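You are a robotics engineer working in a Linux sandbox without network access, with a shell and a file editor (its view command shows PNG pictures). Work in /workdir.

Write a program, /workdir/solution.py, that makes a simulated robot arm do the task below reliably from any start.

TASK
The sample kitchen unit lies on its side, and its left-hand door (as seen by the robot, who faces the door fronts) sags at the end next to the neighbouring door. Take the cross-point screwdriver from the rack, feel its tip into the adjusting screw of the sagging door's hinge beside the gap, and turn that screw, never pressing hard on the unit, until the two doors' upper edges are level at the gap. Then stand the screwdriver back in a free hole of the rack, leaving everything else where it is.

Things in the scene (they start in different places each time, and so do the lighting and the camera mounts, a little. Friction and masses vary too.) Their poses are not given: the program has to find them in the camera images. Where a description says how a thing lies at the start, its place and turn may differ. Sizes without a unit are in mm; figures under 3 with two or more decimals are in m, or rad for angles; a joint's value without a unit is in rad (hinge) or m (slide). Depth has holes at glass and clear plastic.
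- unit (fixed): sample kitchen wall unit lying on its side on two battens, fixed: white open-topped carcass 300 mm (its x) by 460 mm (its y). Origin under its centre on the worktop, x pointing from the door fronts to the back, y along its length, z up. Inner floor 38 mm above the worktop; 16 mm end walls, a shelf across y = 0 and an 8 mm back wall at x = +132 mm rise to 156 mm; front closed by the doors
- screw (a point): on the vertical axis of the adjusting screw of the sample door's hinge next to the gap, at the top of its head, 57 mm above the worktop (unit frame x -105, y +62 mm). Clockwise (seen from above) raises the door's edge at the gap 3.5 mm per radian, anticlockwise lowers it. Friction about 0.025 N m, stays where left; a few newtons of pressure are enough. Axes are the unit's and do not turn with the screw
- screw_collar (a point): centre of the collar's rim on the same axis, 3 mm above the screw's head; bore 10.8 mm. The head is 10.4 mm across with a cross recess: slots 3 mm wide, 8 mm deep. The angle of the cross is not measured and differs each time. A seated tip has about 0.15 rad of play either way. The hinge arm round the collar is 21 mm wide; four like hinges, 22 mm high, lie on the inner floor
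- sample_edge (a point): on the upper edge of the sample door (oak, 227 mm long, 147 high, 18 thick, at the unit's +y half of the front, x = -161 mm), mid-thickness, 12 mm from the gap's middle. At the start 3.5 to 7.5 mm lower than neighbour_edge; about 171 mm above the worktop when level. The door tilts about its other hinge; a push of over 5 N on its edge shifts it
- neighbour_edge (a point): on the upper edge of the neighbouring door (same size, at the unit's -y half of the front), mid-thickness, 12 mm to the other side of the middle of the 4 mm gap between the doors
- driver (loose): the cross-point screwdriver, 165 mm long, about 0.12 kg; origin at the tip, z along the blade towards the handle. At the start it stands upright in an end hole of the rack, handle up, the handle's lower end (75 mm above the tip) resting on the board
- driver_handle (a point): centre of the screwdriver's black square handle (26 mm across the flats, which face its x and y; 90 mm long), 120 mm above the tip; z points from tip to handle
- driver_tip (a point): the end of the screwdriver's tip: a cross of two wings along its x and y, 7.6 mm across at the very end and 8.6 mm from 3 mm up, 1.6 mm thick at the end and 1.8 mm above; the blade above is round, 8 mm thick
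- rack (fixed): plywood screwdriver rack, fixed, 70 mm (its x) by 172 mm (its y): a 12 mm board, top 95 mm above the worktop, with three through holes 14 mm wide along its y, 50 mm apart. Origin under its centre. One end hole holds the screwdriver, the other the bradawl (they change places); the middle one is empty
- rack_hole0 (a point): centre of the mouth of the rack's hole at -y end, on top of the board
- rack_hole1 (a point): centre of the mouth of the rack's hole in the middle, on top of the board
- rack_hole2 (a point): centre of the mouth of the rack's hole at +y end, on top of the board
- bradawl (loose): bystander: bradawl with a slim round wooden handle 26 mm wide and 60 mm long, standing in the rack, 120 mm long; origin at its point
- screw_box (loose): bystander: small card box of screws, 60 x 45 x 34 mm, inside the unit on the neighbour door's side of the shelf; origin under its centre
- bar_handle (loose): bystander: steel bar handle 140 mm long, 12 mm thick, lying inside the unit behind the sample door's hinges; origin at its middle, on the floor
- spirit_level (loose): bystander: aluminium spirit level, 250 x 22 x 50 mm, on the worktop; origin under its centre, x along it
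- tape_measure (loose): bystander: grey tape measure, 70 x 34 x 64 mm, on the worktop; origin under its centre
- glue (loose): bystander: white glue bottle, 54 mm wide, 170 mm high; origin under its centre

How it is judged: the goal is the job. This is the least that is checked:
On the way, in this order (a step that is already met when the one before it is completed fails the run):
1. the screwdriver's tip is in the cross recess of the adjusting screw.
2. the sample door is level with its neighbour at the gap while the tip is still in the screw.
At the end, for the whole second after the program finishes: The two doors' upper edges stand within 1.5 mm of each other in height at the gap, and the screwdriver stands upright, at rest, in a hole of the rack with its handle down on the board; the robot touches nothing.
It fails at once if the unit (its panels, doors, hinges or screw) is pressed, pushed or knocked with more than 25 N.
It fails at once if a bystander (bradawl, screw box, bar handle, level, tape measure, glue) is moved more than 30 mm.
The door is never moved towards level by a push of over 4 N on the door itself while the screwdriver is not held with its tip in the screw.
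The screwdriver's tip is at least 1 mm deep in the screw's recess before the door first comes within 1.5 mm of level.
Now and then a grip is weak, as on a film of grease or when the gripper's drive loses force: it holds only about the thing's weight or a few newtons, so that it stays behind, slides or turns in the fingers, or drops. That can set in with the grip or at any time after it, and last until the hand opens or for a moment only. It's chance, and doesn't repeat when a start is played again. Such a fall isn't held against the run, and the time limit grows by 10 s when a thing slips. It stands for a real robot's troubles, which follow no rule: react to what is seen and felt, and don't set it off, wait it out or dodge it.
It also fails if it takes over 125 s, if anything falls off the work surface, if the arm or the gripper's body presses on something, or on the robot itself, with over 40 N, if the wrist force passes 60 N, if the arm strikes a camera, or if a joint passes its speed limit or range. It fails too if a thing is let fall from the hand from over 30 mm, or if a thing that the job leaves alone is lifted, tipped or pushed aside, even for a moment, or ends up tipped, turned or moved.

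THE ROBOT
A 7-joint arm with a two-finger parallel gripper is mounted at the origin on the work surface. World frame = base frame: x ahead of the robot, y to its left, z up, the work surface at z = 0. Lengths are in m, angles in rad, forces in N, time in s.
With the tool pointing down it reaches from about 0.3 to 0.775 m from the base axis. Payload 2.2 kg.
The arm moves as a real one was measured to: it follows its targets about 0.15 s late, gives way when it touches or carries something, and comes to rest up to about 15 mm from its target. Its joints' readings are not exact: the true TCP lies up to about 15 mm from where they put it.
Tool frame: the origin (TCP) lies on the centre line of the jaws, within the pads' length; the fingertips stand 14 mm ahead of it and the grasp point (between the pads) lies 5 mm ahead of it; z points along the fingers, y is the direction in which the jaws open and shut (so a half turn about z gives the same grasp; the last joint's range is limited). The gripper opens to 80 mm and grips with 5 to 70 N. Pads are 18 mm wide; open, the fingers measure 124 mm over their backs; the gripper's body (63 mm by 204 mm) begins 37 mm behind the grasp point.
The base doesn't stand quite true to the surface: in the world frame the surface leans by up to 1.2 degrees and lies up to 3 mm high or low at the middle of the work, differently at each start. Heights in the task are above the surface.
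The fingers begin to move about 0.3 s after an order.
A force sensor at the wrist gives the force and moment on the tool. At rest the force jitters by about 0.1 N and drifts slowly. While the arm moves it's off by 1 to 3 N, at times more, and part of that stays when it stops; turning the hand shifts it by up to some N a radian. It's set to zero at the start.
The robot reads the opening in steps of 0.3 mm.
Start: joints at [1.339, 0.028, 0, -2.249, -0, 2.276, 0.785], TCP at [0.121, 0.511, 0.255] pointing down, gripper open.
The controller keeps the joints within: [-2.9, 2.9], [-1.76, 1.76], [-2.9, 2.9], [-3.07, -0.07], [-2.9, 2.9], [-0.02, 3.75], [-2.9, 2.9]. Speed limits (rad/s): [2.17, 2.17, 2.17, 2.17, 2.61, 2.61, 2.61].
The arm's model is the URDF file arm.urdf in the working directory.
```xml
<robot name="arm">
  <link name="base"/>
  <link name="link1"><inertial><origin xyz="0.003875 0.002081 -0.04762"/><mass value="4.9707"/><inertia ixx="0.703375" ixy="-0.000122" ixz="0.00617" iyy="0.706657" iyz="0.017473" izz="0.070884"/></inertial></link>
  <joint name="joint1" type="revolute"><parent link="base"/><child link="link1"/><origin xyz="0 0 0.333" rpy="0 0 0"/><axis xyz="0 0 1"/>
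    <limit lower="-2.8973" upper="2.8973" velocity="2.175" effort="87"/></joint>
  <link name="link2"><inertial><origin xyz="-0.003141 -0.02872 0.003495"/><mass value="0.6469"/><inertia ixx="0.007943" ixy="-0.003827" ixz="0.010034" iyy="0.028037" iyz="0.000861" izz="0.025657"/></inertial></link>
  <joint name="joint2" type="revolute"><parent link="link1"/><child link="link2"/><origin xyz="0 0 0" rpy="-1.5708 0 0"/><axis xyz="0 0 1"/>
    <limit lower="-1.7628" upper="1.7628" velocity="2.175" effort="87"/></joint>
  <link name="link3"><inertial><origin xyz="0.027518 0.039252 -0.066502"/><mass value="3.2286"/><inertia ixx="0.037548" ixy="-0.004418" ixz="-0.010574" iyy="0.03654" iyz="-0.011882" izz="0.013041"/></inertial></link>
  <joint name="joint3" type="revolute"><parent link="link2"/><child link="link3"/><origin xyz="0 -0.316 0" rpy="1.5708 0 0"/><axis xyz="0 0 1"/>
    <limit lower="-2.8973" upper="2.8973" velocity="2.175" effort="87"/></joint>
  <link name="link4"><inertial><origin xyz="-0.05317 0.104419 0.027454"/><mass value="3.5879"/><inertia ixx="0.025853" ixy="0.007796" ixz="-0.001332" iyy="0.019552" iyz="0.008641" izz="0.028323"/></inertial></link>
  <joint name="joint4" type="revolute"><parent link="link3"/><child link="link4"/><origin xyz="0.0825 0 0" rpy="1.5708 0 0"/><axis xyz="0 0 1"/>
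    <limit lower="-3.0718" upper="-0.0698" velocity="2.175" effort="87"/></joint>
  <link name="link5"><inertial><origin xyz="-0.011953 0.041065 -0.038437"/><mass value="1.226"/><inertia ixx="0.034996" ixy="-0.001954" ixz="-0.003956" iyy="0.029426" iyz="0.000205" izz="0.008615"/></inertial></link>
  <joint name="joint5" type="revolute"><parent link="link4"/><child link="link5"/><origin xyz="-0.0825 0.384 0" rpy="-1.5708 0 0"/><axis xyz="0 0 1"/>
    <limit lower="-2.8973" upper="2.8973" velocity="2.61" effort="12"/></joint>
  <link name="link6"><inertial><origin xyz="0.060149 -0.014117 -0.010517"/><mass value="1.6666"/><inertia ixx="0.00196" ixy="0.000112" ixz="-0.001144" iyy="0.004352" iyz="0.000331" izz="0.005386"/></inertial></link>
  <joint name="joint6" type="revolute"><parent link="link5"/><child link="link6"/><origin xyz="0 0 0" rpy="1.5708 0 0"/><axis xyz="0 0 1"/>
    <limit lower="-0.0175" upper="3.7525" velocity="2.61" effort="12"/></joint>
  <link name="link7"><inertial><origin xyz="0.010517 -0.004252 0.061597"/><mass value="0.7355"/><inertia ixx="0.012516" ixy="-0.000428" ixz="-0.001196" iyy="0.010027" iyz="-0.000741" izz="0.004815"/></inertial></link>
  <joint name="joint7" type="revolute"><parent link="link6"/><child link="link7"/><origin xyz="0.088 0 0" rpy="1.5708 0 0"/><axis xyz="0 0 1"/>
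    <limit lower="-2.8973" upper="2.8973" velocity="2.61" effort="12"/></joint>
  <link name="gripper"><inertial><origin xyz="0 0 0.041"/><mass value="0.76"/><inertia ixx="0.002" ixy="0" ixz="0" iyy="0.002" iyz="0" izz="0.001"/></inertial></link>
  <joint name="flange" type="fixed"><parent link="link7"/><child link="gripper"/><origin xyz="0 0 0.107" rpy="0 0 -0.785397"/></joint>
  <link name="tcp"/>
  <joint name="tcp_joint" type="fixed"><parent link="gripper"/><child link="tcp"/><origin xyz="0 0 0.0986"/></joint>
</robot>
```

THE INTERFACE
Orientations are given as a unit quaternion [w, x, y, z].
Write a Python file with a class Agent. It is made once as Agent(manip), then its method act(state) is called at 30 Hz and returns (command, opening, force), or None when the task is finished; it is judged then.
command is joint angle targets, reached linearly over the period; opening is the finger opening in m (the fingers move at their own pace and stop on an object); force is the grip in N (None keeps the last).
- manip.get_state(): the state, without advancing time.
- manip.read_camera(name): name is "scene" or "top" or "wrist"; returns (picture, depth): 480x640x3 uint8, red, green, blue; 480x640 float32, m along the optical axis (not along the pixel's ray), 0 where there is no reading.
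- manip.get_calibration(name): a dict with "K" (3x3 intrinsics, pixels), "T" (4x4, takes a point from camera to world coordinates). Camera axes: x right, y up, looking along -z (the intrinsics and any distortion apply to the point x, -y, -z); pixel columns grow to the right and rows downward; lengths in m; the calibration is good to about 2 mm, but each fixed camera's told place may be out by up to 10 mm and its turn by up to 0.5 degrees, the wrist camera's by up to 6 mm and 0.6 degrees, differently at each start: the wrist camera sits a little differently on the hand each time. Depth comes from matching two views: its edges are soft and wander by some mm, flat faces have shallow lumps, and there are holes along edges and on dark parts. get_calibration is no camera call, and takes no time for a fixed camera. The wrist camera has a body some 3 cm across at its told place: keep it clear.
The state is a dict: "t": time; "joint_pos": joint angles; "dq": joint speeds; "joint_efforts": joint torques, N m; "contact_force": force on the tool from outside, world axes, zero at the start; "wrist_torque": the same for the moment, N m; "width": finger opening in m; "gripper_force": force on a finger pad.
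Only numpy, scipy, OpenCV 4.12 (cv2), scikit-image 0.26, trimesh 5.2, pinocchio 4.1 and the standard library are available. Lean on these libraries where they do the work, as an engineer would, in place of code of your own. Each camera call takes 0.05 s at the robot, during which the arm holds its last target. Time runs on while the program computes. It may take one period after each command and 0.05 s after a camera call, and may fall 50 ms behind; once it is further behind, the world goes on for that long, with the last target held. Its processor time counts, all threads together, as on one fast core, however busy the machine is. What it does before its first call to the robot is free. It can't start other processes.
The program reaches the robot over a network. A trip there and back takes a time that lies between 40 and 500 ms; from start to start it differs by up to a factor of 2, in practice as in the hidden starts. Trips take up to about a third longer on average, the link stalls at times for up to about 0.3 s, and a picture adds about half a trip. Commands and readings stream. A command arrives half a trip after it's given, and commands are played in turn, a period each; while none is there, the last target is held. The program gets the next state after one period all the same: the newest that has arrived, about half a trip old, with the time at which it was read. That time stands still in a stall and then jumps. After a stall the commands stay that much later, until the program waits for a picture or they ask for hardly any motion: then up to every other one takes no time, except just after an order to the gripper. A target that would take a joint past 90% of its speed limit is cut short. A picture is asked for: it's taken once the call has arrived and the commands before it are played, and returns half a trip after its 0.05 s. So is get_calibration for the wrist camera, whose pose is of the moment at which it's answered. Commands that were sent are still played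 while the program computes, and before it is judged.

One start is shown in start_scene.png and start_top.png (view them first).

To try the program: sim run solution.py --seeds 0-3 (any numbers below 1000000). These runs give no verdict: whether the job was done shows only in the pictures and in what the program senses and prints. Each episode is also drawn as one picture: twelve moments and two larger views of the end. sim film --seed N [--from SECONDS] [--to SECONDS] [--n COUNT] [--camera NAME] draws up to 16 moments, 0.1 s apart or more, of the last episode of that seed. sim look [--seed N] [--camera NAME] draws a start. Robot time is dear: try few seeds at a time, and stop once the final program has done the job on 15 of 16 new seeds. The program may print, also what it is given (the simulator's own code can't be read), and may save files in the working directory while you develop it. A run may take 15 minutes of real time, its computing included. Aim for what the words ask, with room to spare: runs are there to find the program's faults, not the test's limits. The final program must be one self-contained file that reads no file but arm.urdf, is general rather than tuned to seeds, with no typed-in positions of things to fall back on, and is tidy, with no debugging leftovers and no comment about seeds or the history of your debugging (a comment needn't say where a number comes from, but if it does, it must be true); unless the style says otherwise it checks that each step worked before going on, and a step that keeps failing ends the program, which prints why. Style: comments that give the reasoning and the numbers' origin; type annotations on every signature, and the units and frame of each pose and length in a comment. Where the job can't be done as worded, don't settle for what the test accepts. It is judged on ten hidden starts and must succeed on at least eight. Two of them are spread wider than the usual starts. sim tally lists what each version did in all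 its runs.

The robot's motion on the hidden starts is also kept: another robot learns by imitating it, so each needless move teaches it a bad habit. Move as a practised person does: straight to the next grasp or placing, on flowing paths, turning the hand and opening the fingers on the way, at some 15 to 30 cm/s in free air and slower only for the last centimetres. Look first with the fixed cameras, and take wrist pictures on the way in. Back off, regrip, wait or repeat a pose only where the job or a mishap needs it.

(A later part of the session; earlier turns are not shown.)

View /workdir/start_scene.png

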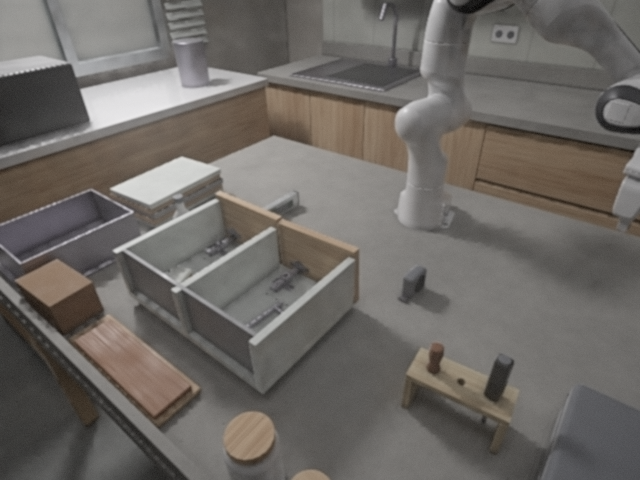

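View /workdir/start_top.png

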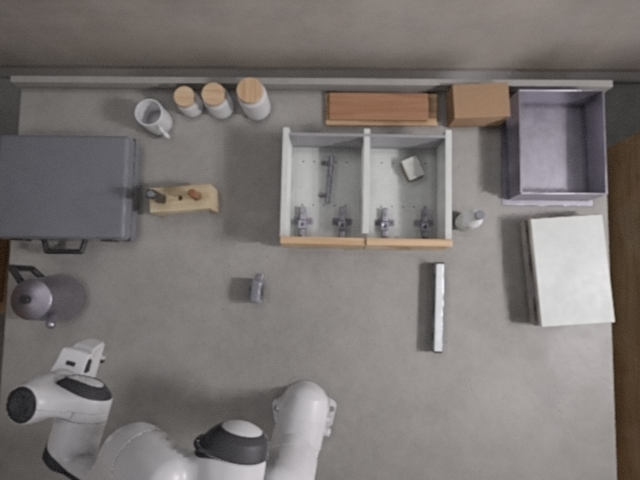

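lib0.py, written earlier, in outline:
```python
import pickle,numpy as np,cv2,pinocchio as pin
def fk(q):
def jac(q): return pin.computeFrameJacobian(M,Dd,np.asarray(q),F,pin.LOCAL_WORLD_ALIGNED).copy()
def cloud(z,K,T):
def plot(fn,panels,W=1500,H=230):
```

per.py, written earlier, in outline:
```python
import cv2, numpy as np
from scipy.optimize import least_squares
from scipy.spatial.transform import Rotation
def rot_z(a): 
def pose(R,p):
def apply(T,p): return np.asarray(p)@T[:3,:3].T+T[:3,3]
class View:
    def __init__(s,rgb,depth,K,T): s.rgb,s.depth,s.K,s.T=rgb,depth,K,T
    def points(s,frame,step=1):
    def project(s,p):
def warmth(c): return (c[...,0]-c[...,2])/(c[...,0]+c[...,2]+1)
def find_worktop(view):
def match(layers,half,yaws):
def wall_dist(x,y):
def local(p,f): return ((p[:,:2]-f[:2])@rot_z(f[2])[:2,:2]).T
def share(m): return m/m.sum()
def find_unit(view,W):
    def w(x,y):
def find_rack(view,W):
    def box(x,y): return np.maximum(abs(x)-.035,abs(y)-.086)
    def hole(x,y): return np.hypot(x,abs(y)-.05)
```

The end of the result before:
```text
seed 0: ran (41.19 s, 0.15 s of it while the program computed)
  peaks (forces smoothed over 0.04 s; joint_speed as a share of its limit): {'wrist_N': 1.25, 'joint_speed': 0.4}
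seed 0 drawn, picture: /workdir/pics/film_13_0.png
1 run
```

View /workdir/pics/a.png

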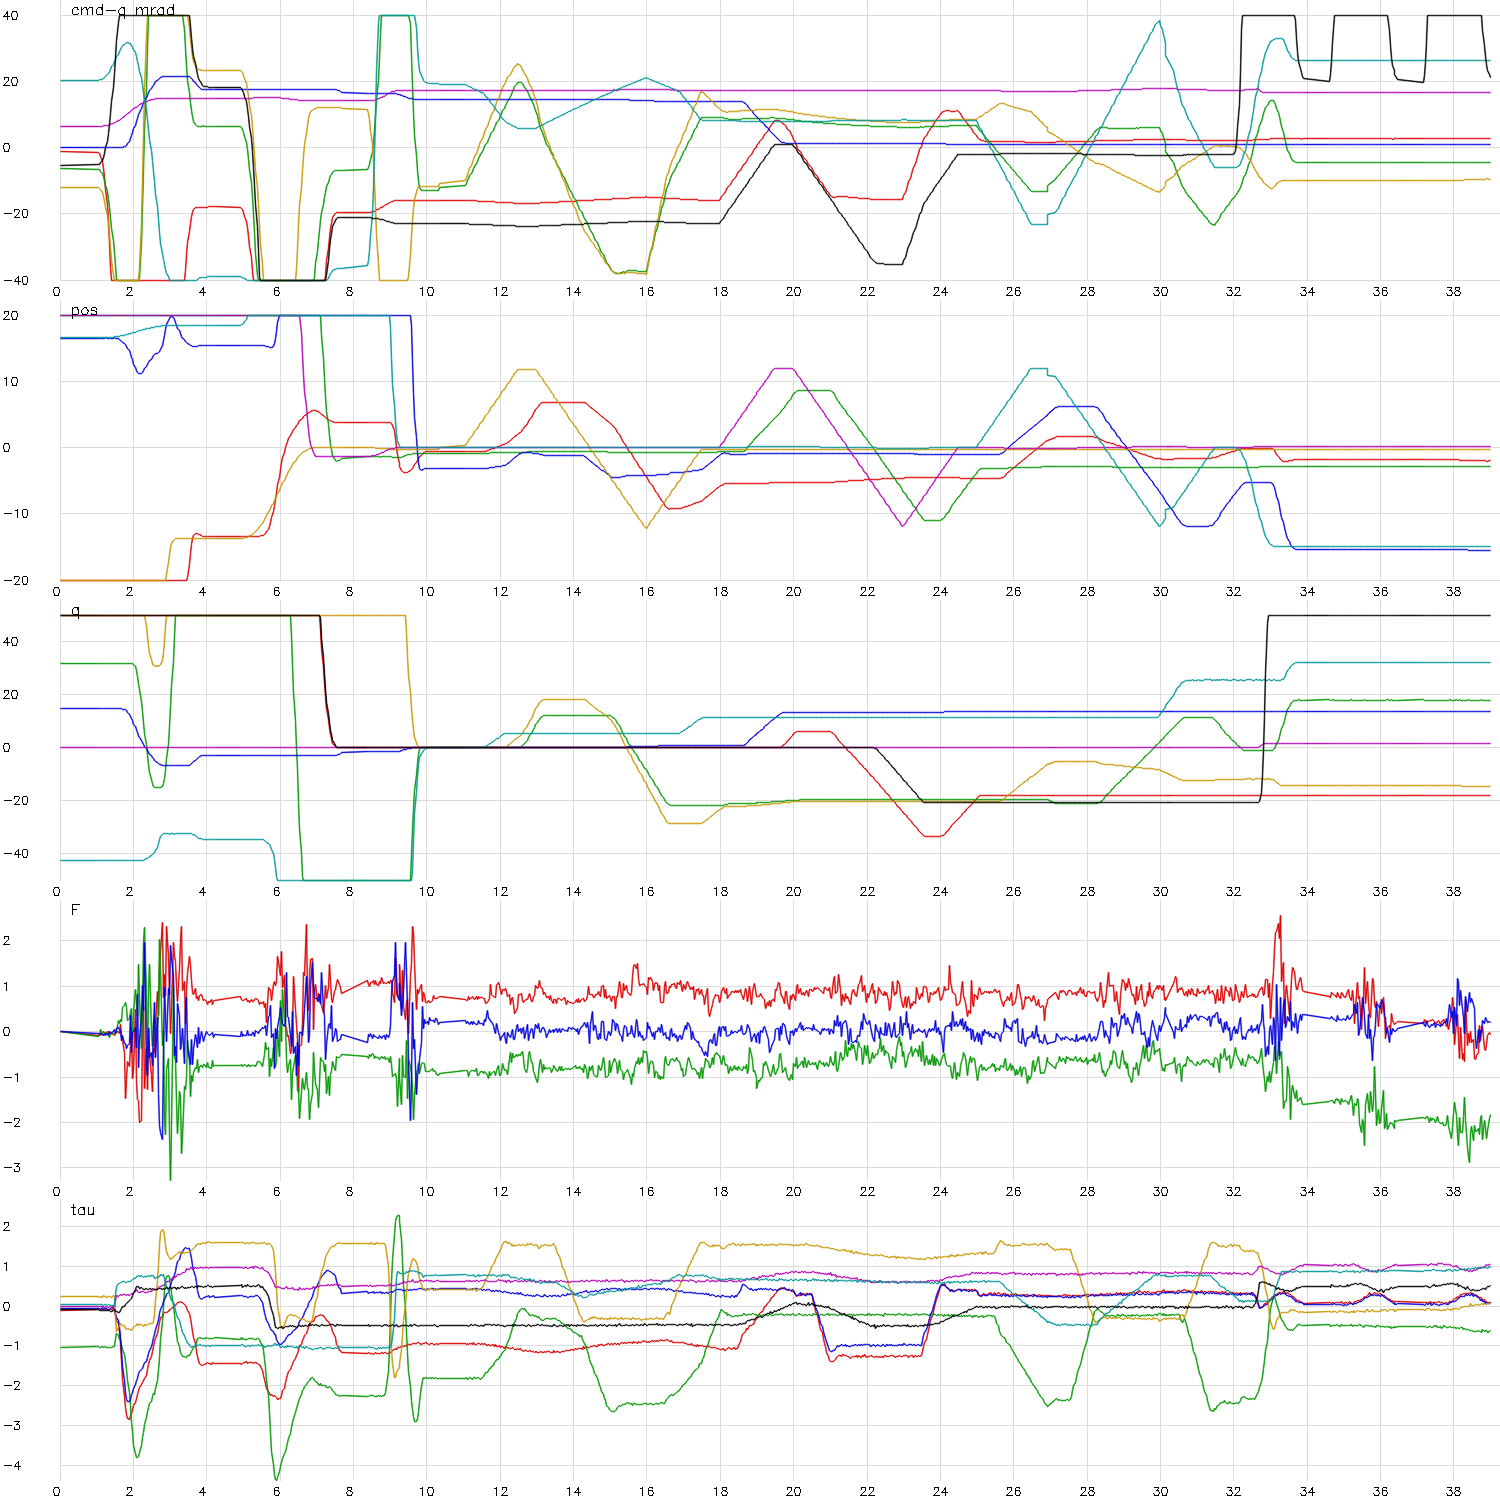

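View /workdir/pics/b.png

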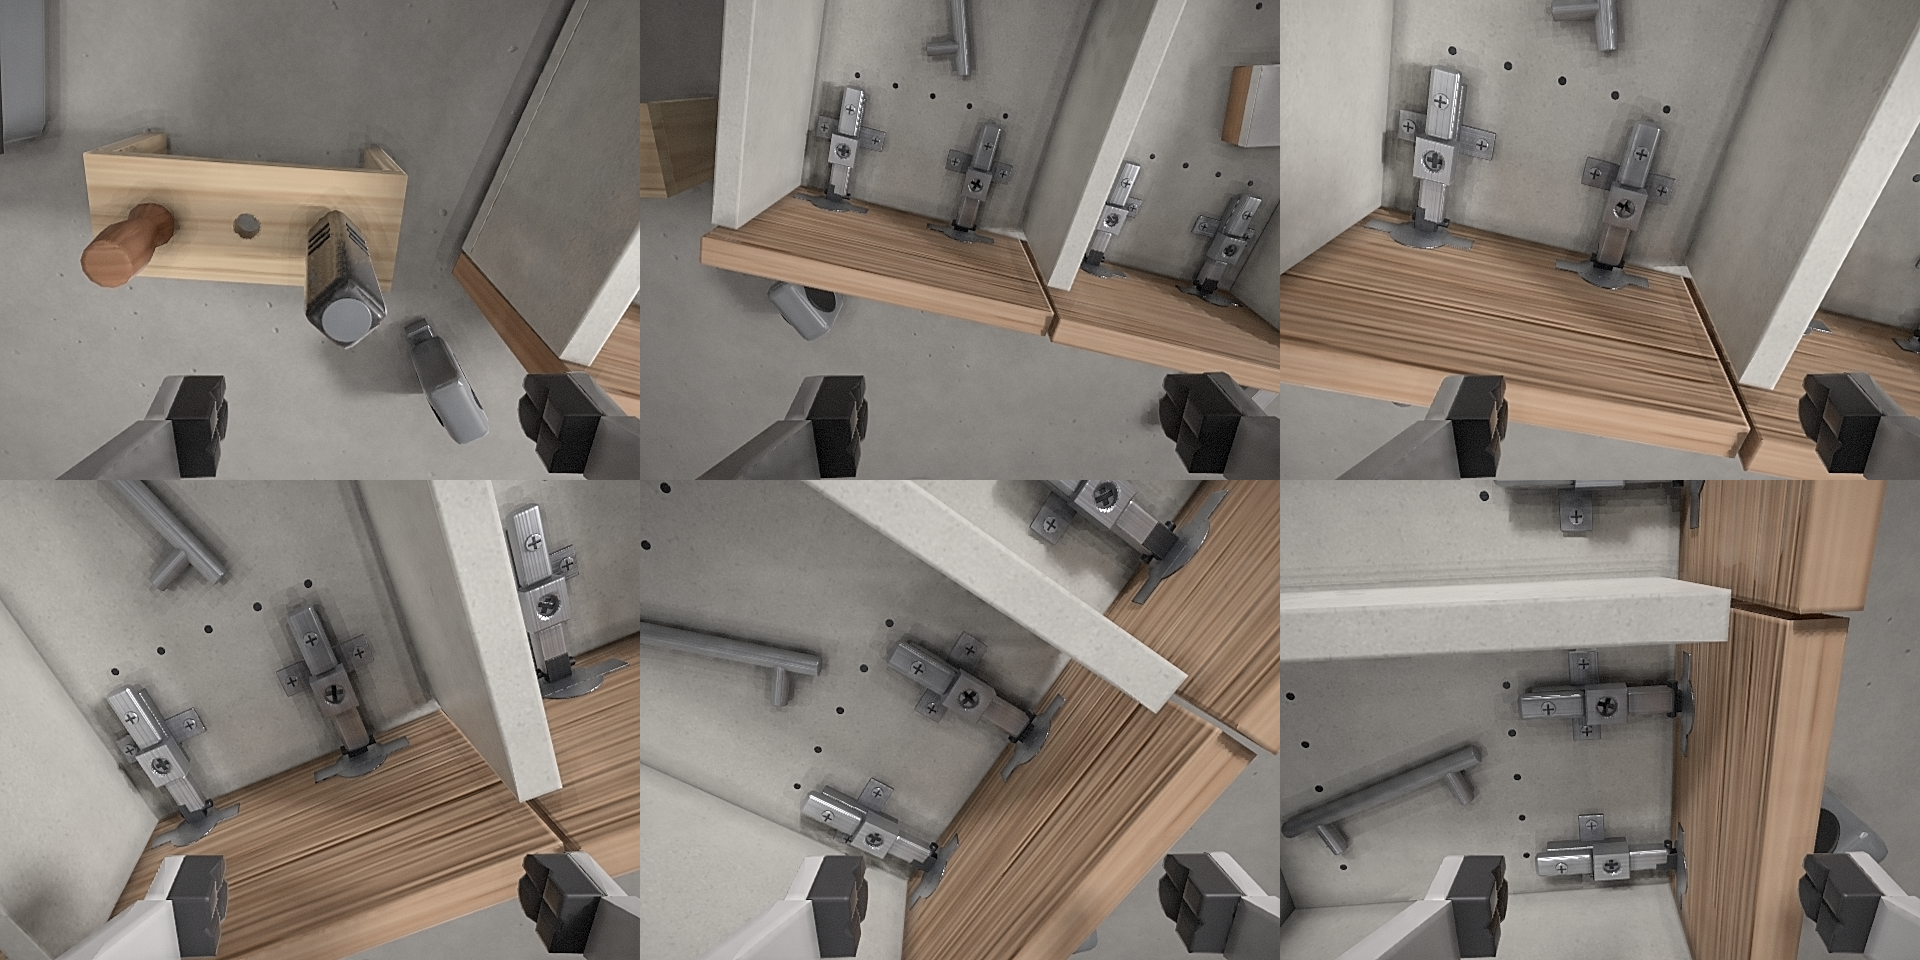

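```bash
cd /workdir; cat > idf.py <<'E'
from lib0 import *
import sys
d=pickle.load(open('data/e0.pkl','rb'));L=d['log']
t=np.array([l[0]['t'] for l in L]);q=np.array([l[0]['joint_pos'] for l in L]);c=np.array([l[1] for l in L]);dq=np.array([l[0]['dq'] for l in L])
g=np.array([l[0]['joint_efforts']-pin.computeGeneralizedGravity(M,Dd,l[0]['joint_pos']) for l in L])
print(t[:20],t[90:115]); print('q noise',q[245:255].std(0)*1000)
Js=[jac(a) for a in q]
def fit(idx,dl):
    A=[];b=[]
    for i in idx:
        k=int(dl);f=dl-k
        e=c[i-k]*(1-f)+c[i-k-1]*f-q[i];J=Js[i]
        A.append(np.c_[np.diag(e),J[:3].T@J[:3]@e,J[3:].T@J[3:]@e,-np.diag(dq[i]),-J[:3].T@J[:3]@dq[i],-J[3:].T@J[3:]@dq[i],np.eye(7)]);b.append(g[i])
    A=np.vstack(A);b=np.hstack(b);x=np.linalg.lstsq(A,b,rcond=None)[0];return np.std(A@x-b),dl,x
for idx in (range(25,94),range(120,178),range(260,700),list(range(25,94))+list(range(120,178))+list(range(260,700))):
    print(min((fit(idx,dl) for dl in np.arange(8,20,.5)),key=lambda r:r[0]))
v=np.gradient(q,axis=0)*30
for j in range(7):
    s=''
    for lo,hi in((.004,.03),(.03,.15),(.15,2)):
        p=g[(v[:,j]>lo)&(v[:,j]<hi),j];n=g[(v[:,j]<-lo)&(v[:,j]>-hi),j]
        s+=' | +%.2f(%.2f,%d) %.2f(%.2f,%d)'%(np.median(p),p.std(),len(p),np.median(n),n.std(),len(n))
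    print(j,s)
tq=np.array([l[0]['wrist_torque'] for l in L])
plot('pics/a.png',[('tq',t,tq),('tz',t,tq[:,2])])
from per import *
o=[];o2=[]
for im,z,K,T in d['pics'][1:]:
    v=View(im,z,K,T);u=v.project(apply(d['W']@d['U'],[-.105,.062,.057])).astype(int)
    sl=np.s_[u[1]-45:u[1]+45,u[0]-45:u[0]+45]
    o.append(cv2.resize(cv2.convertScaleAbs(im[sl][...,::-1],alpha=1.6),None,fx=4,fy=4,interpolation=cv2.INTER_CUBIC))
    h=cloud(z,K,inv(d['W'])@T)[...,2][sl]
    o2.append(cv2.resize(cv2.applyColorMap(np.clip((h-.03)/.04*255,0,255).astype(np.uint8),cv2.COLORMAP_TURBO),None,fx=4,fy=4,interpolation=0))
o3=[]
for k,lo,hi in((0,.08,.2),(3,.15,.18),(5,.15,.18)):
    im,z,K,T=d['pics'][k];h=cloud(z,K,inv(d['W'])@T)[...,2]
    a=cv2.applyColorMap(np.clip((h-lo)/(hi-lo)*255,0,255).astype(np.uint8),cv2.COLORMAP_TURBO);a[z==0]=0
    a[cv2.Canny(cv2.GaussianBlur(im,(0,0),1.5),40,90)>0]=255
    o3.append(a[:,40:])
cv2.imwrite('pics/b.png',np.vstack([np.hstack(o),np.hstack(o2),np.hstack(o3)]))
E
python3 idf.py 2>/dev/null
```

View /workdir/pics/a.png

View /workdir/pics/b.png

```text
[0.     1.05   1.0833 1.1167 1.15   1.1833 1.2167 1.25   1.2833 1.3167 1.35   1.3833 1.4167 1.45   1.4833 1.5167 1.55   1.5833 1.6167 1.65  ] [4.0167 4.05   4.0833 4.1167 4.15   4.1833 4.2083 4.9083 4.9417 4.975  5.0083 5.0333 5.075  5.1083 5.1417 5.175  5.2083 5.2417 5.275  5.3083 5.3417 5.375  5.4083 5.4417
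 5.475 ]
q noise [0.0105 0.0067 0.0043 0.0057 0.0057 0.0039 0.0059]
(np.float64(0.12219748713543212), np.float64(15.5), array([ 41.7762,  64.123 ,  45.2191,  32.7333,  18.9404,  33.9758,  11.7712, 521.6227,  -0.7762,   4.4587,   8.134 ,  -5.3534,   6.9611,  -0.8047,   6.2153,   1.0292,
        23.8016,   0.3897,  -0.9646,  -0.3448,  -0.8935,   0.022 ,   0.6238,  -0.0193,   0.258 ]))
(np.float64(0.0789475506791573), np.float64(15.5), array([ 64.6711,  53.8936, 839.4771,  16.0863, 269.9815,  50.5151,   6.469 , 750.3795,  18.0991,   6.0354,   8.1606,  -9.6256,   4.6943,   0.8216,   3.0734,   0.7163,
        33.5859,   2.0621,  -0.2216,  -0.0358, -14.4307,   0.5561,  -3.4206,   1.3117,  -0.1556]))
(np.float64(0.056575841508673466), np.float64(15.5), array([ 41.8815,  57.2422,  49.694 ,  23.0979,  32.1508,  45.3346,  16.9587, 551.1937,   6.9692,   0.6762,   8.1033,   1.9599,   7.5986,   0.6503,   7.298 ,   2.6119,
         1.9839,  -0.8751,  -0.612 ,  -0.0473,  -0.6315,  -0.2035,   0.0348,  -0.3491,  -0.0206]))
(np.float64(0.12880601195753505), np.float64(15.0), array([ 44.2264,  60.6852,  52.1837,  26.5624, -10.8349,  29.6778,  15.4195, 506.9366,   1.7595,   5.6867,   8.7922,  -0.3146,   6.4631,   2.42  ,   5.5203,   1.3693,
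        29.4266,   0.4598,  -0.5607,  -0.2045,  -0.6147,  -0.002 ,   0.8156,  -0.0863,  -0.0776]))
0  | +0.40(0.06,48) -1.26(0.20,87) | +nan(nan,0) -0.63(1.03,24) | +nan(nan,0) -0.86(0.87,87)
1  | +-0.23(0.28,102) -2.45(0.27,90) | +-0.33(1.33,31) -2.50(0.90,34) | +-0.88(1.33,29) -2.62(0.72,26)
2  | +0.42(0.24,53) -1.39(0.73,27) | +nan(nan,0) -1.97(0.13,5) | +nan(nan,0) nan(nan,0)
3  | +1.53(0.04,96) -0.32(0.20,114) | +1.44(0.23,10) -0.46(0.63,42) | +1.30(0.08,18) -0.23(0.74,21)
4  | +0.99(0.01,4) nan(nan,0) | +nan(nan,0) nan(nan,0) | +nan(nan,0) nan(nan,0)
5  | +0.77(0.04,82) -1.01(0.03,20) | +0.75(0.06,10) -1.03(0.04,33) | +0.86(0.03,16) -1.03(0.02,13)
6  | +0.48(0.03,15) -0.50(0.02,46) | +0.47(0.05,42) -0.47(0.03,8) | +0.45(0.06,120) -0.50(0.02,39)
```

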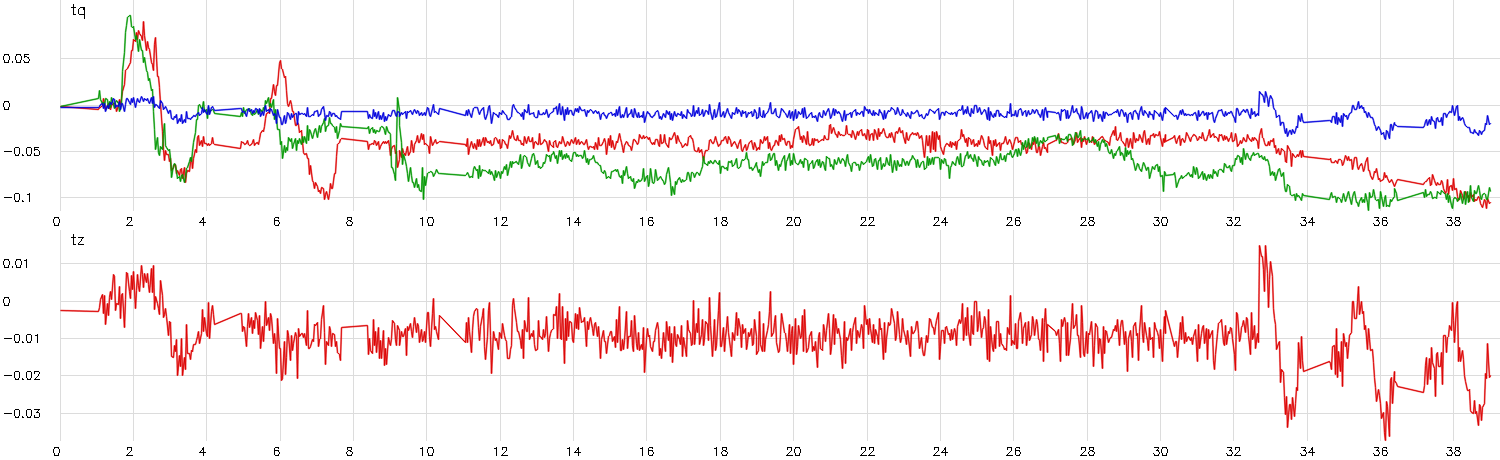

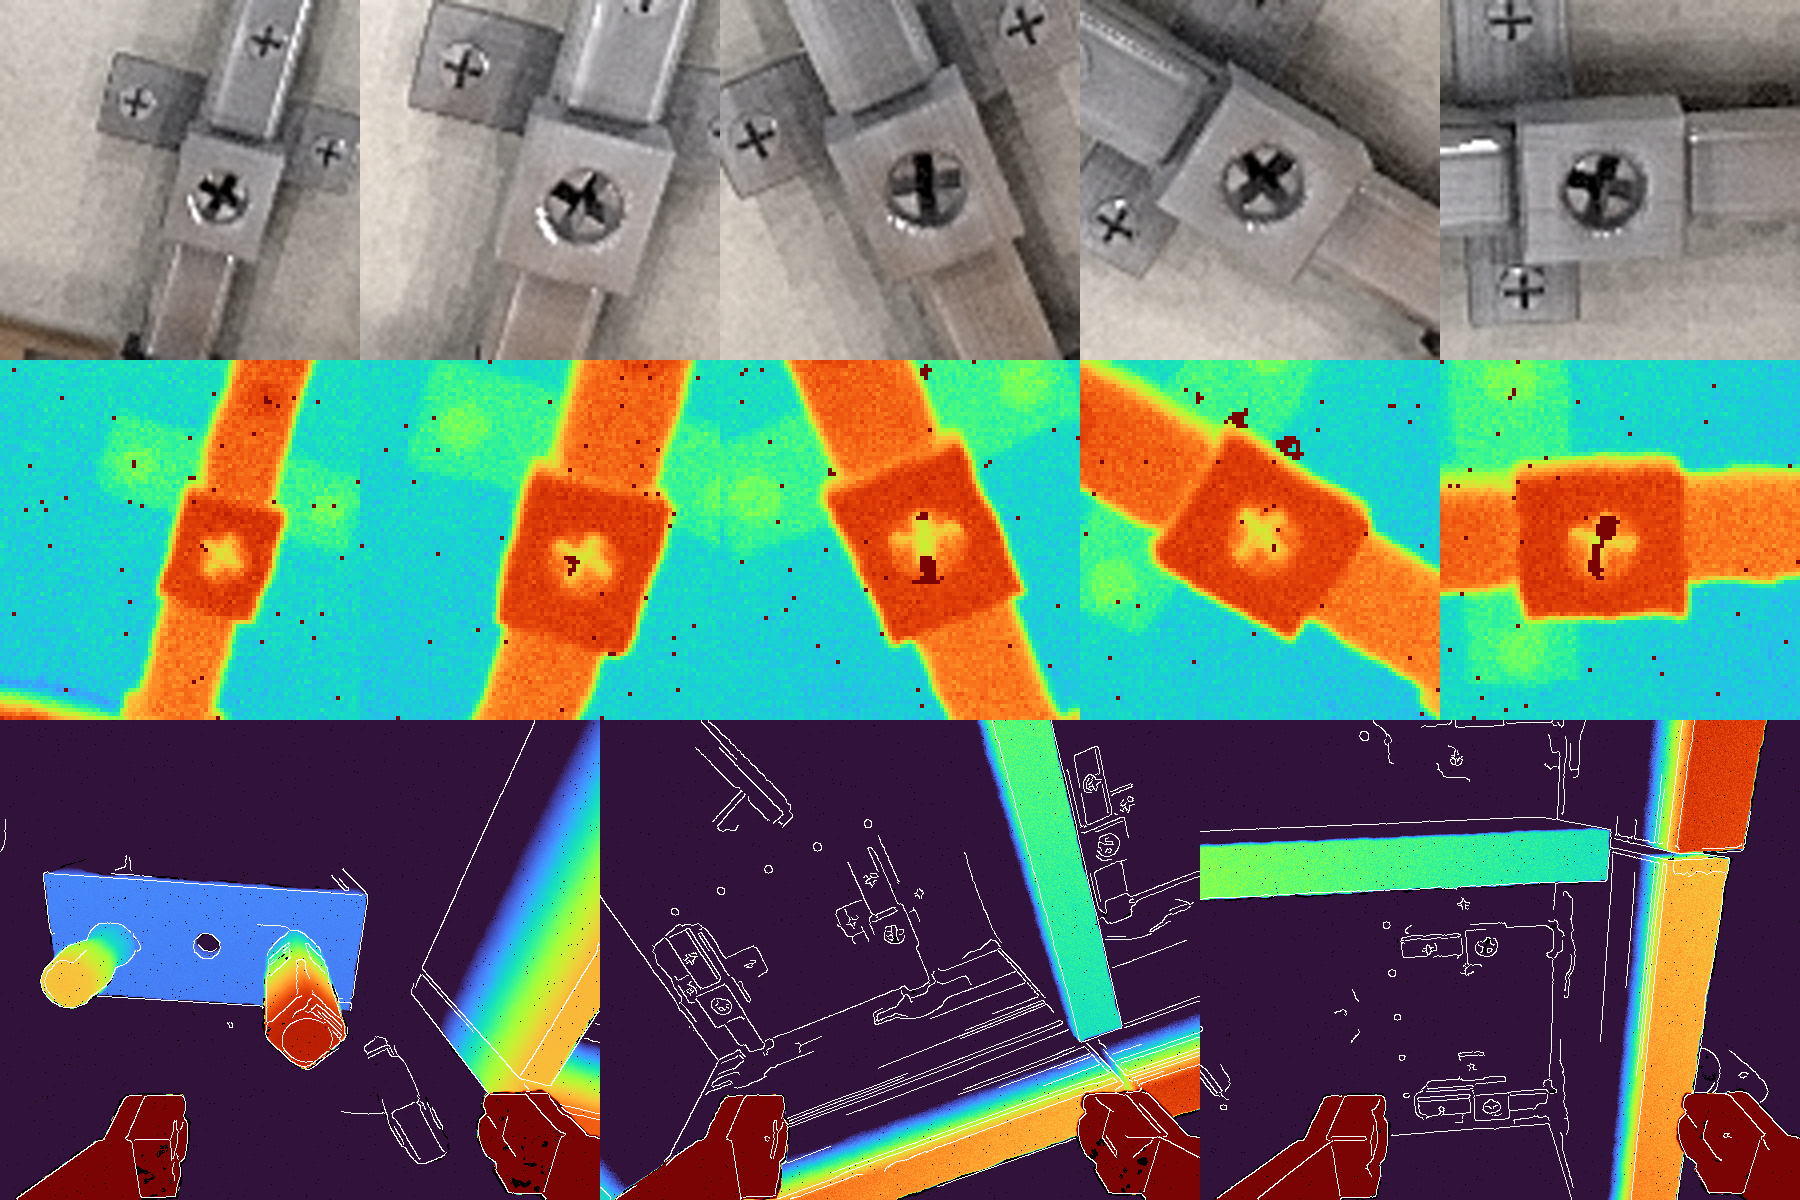

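```bash
cd /workdir; cat > idf.py <<'E'
from lib0 import *
from scipy.optimize import minimize
d=pickle.load(open('data/e0.pkl','rb'));L=d['log']
t=np.array([l[0]['t'] for l in L]);q=np.array([l[0]['joint_pos'] for l in L]);c=np.array([l[1] for l in L]);dq=np.array([l[0]['dq'] for l in L])
g=np.array([l[0]['joint_efforts']-pin.computeGeneralizedGravity(M,Dd,l[0]['joint_pos']) for l in L])
segs=[range(1,96),range(97,181),range(241,700)]
def fit(dl,off,pr=False):
    A=[];b=[]
    for s in segs:
      s=np.array(s);tc=np.median(t[s]-s/30)+s/30
      for i in s[1:-1]:
        e=np.array([np.interp(t[i]-dl,tc,c[s,j]) for j in range(7)])-q[i];J=jac(q[i]);r=-fk(q[i])[:3,2]*off
        if i<20: continue
        J[:3]-=pin.skew(r)@J[3:];v=(q[i+1]-q[i-1])/(t[i+1]-t[i-1]+1e-9)
        A.append(np.c_[np.diag(e),J[:3].T@J[:3]@e,J[3:].T@J[3:]@e,-np.diag(v),-J[:3].T@J[:3]@v,-J[3:].T@J[3:]@v,np.eye(7)]);b.append(g[i])
    A=np.vstack(A);b=np.hstack(b);x=np.linalg.lstsq(A,b,rcond=None)[0]
    if pr: print(x[:9],x[9:18],x[18:],(A@x-b).reshape(-1,7).std(0),sep='\n')
    return np.std(A@x-b)
r=minimize(lambda x:fit(*x),[.5,.1],method='Nelder-Mead',options=dict(xatol=2e-3,fatol=1e-3));print(r.x,r.fun);fit(*r.x,True)
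E
python3 idf.py
```

```text
[0.5187 0.0931] 0.03597925339164036
[ 39.4166  33.6367  51.5404  26.0387  28.1416  26.3569  11.4923 737.146   12.8684]
[ 4.5929  6.934   8.9683  5.4828 -6.5862  1.9878  0.9515 32.4454  1.7842]
[-0.331   0.0122 -0.3265 -0.199   0.1235 -0.0888 -0.0902]
[0.0404 0.0602 0.0303 0.041  0.0255 0.0175 0.0159]
```

```bash
cd /workdir; cat > idf2.py <<'E'
from lib0 import *
import sys
d=pickle.load(open(sys.argv[1],'rb'));L=d['log']
t=np.array([l[0]['t'] for l in L]);q=np.array([l[0]['joint_pos'] for l in L]);c=np.array([l[1] for l in L]);ef=np.array([l[0]['joint_efforts'] for l in L])
G=M.getFrameId('gripper')
def K(q):
    J=pin.computeFrameJacobian(M,Dd,q,G,pin.LOCAL_WORLD_ALIGNED);return np.diag([40,30,50,25,35,25,10.])+J.T@np.diag([750]*3+[15]*3)@J
print(0,ef[0]-pin.computeGeneralizedGravity(M,Dd,q[0]),K(q[0])@(np.array([1.339, 0.028, 0, -2.249, -0, 2.276, 0.785])-q[0]))
for i in np.nonzero(np.diff(t)>.45)[0][1:]+1:
    tau=K(q[i])@(c[i-1]-q[i]);print('%.1f'%t[i],tau,ef[i:i+8].mean(0)-pin.computeGeneralizedGravity(M,Dd,q[i])-tau)
t,k=np.unique(t,return_index=True);q=q[k];ef=ef[k]
V=np.zeros_like(q);A=V.copy();R=V.copy()
for i in range(2,len(t)-2):
    p=np.polyfit(t[i-2:i+3]-t[i],q[i-2:i+3],2);V[i]=p[1];A[i]=2*p[0];R[i]=ef[i-1:i+2].mean(0)-pin.rnea(M,Dd,q[i],V[i],A[i])
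pan=[]
for j in range(7):
    m=abs(V[:,j])>.004;X=np.c_[np.ones(len(t)),np.sign(V[:,j]),V[:,j],A[:,j]];x=np.linalg.lstsq(X[m],R[m,j],rcond=None)[0]
    print(j,x,(X@x-R[:,j])[m].std(),m.sum())
    pan.append((str(j+1),t,np.c_[R[:,j]-x[3]*A[:,j]*(j!=4),np.where(m,x[0]+x[1]*X[:,1],x[0])]))
plot('pics/a.png',pan,H=200,W=1800)
E
python3 idf2.py data/e0.pkl
```

View /workdir/pics/a.png

```text
0 [-0.1018 -1.0352 -0.0645  0.2379 -0.0142  0.0309 -0.0885] [ 0.0091 -0.6998 -0.0008  0.405  -0.0039  0.0918 -0.0102]
4.9 [-1.1752 -0.734   0.4454  1.8235  0.9535 -0.8933  0.6104] [-0.2515 -0.0906 -0.2037 -0.2347  0.0097 -0.0994 -0.103 ]
8.4 [-0.9535 -2.2501  0.6153  1.7059  0.5093 -0.9476 -0.3731] [-0.2286 -0.006  -0.2757 -0.1402 -0.0008 -0.0932 -0.1158]
11.0 [-0.6334 -1.8746  0.7313  0.7172  0.6408  0.88   -0.3784] [-0.3147  0.0623 -0.3094 -0.3029 -0.0085 -0.1055 -0.1133]
34.6 [ 0.4296 -0.5738  0.375   0.0764  1.016   0.9552  0.5993] [-0.3497  0.0849 -0.3288 -0.2188  0.0121 -0.0856 -0.1007]
37.2 [ 0.4309 -0.5876  0.3753  0.096   1.0154  0.9605  0.5966] [-0.3425  0.0653 -0.3351 -0.1819  0.031  -0.0668 -0.1073]
0 [-0.4438  0.8585 -0.6467  0.0373] 0.0747981762924648 250
1 [-1.4452  1.1205 -0.0162  0.3283] 0.16812359840726288 316
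2 [-0.1262  0.4986  2.6276  1.5627] 0.06642124926950939 84
3 [ 0.6188  0.9337 -0.4402  0.0227] 0.08094338608939673 305
4 [ 0.471   0.471   4.0723 -0.0687] 0.00025954049281669744 4
5 [-0.1222  0.8883  0.0829  0.0412] 0.0377513067321577 178
6 [-0.0132  0.4837 -0.0141  0.031 ] 0.02728378271124458 272
```

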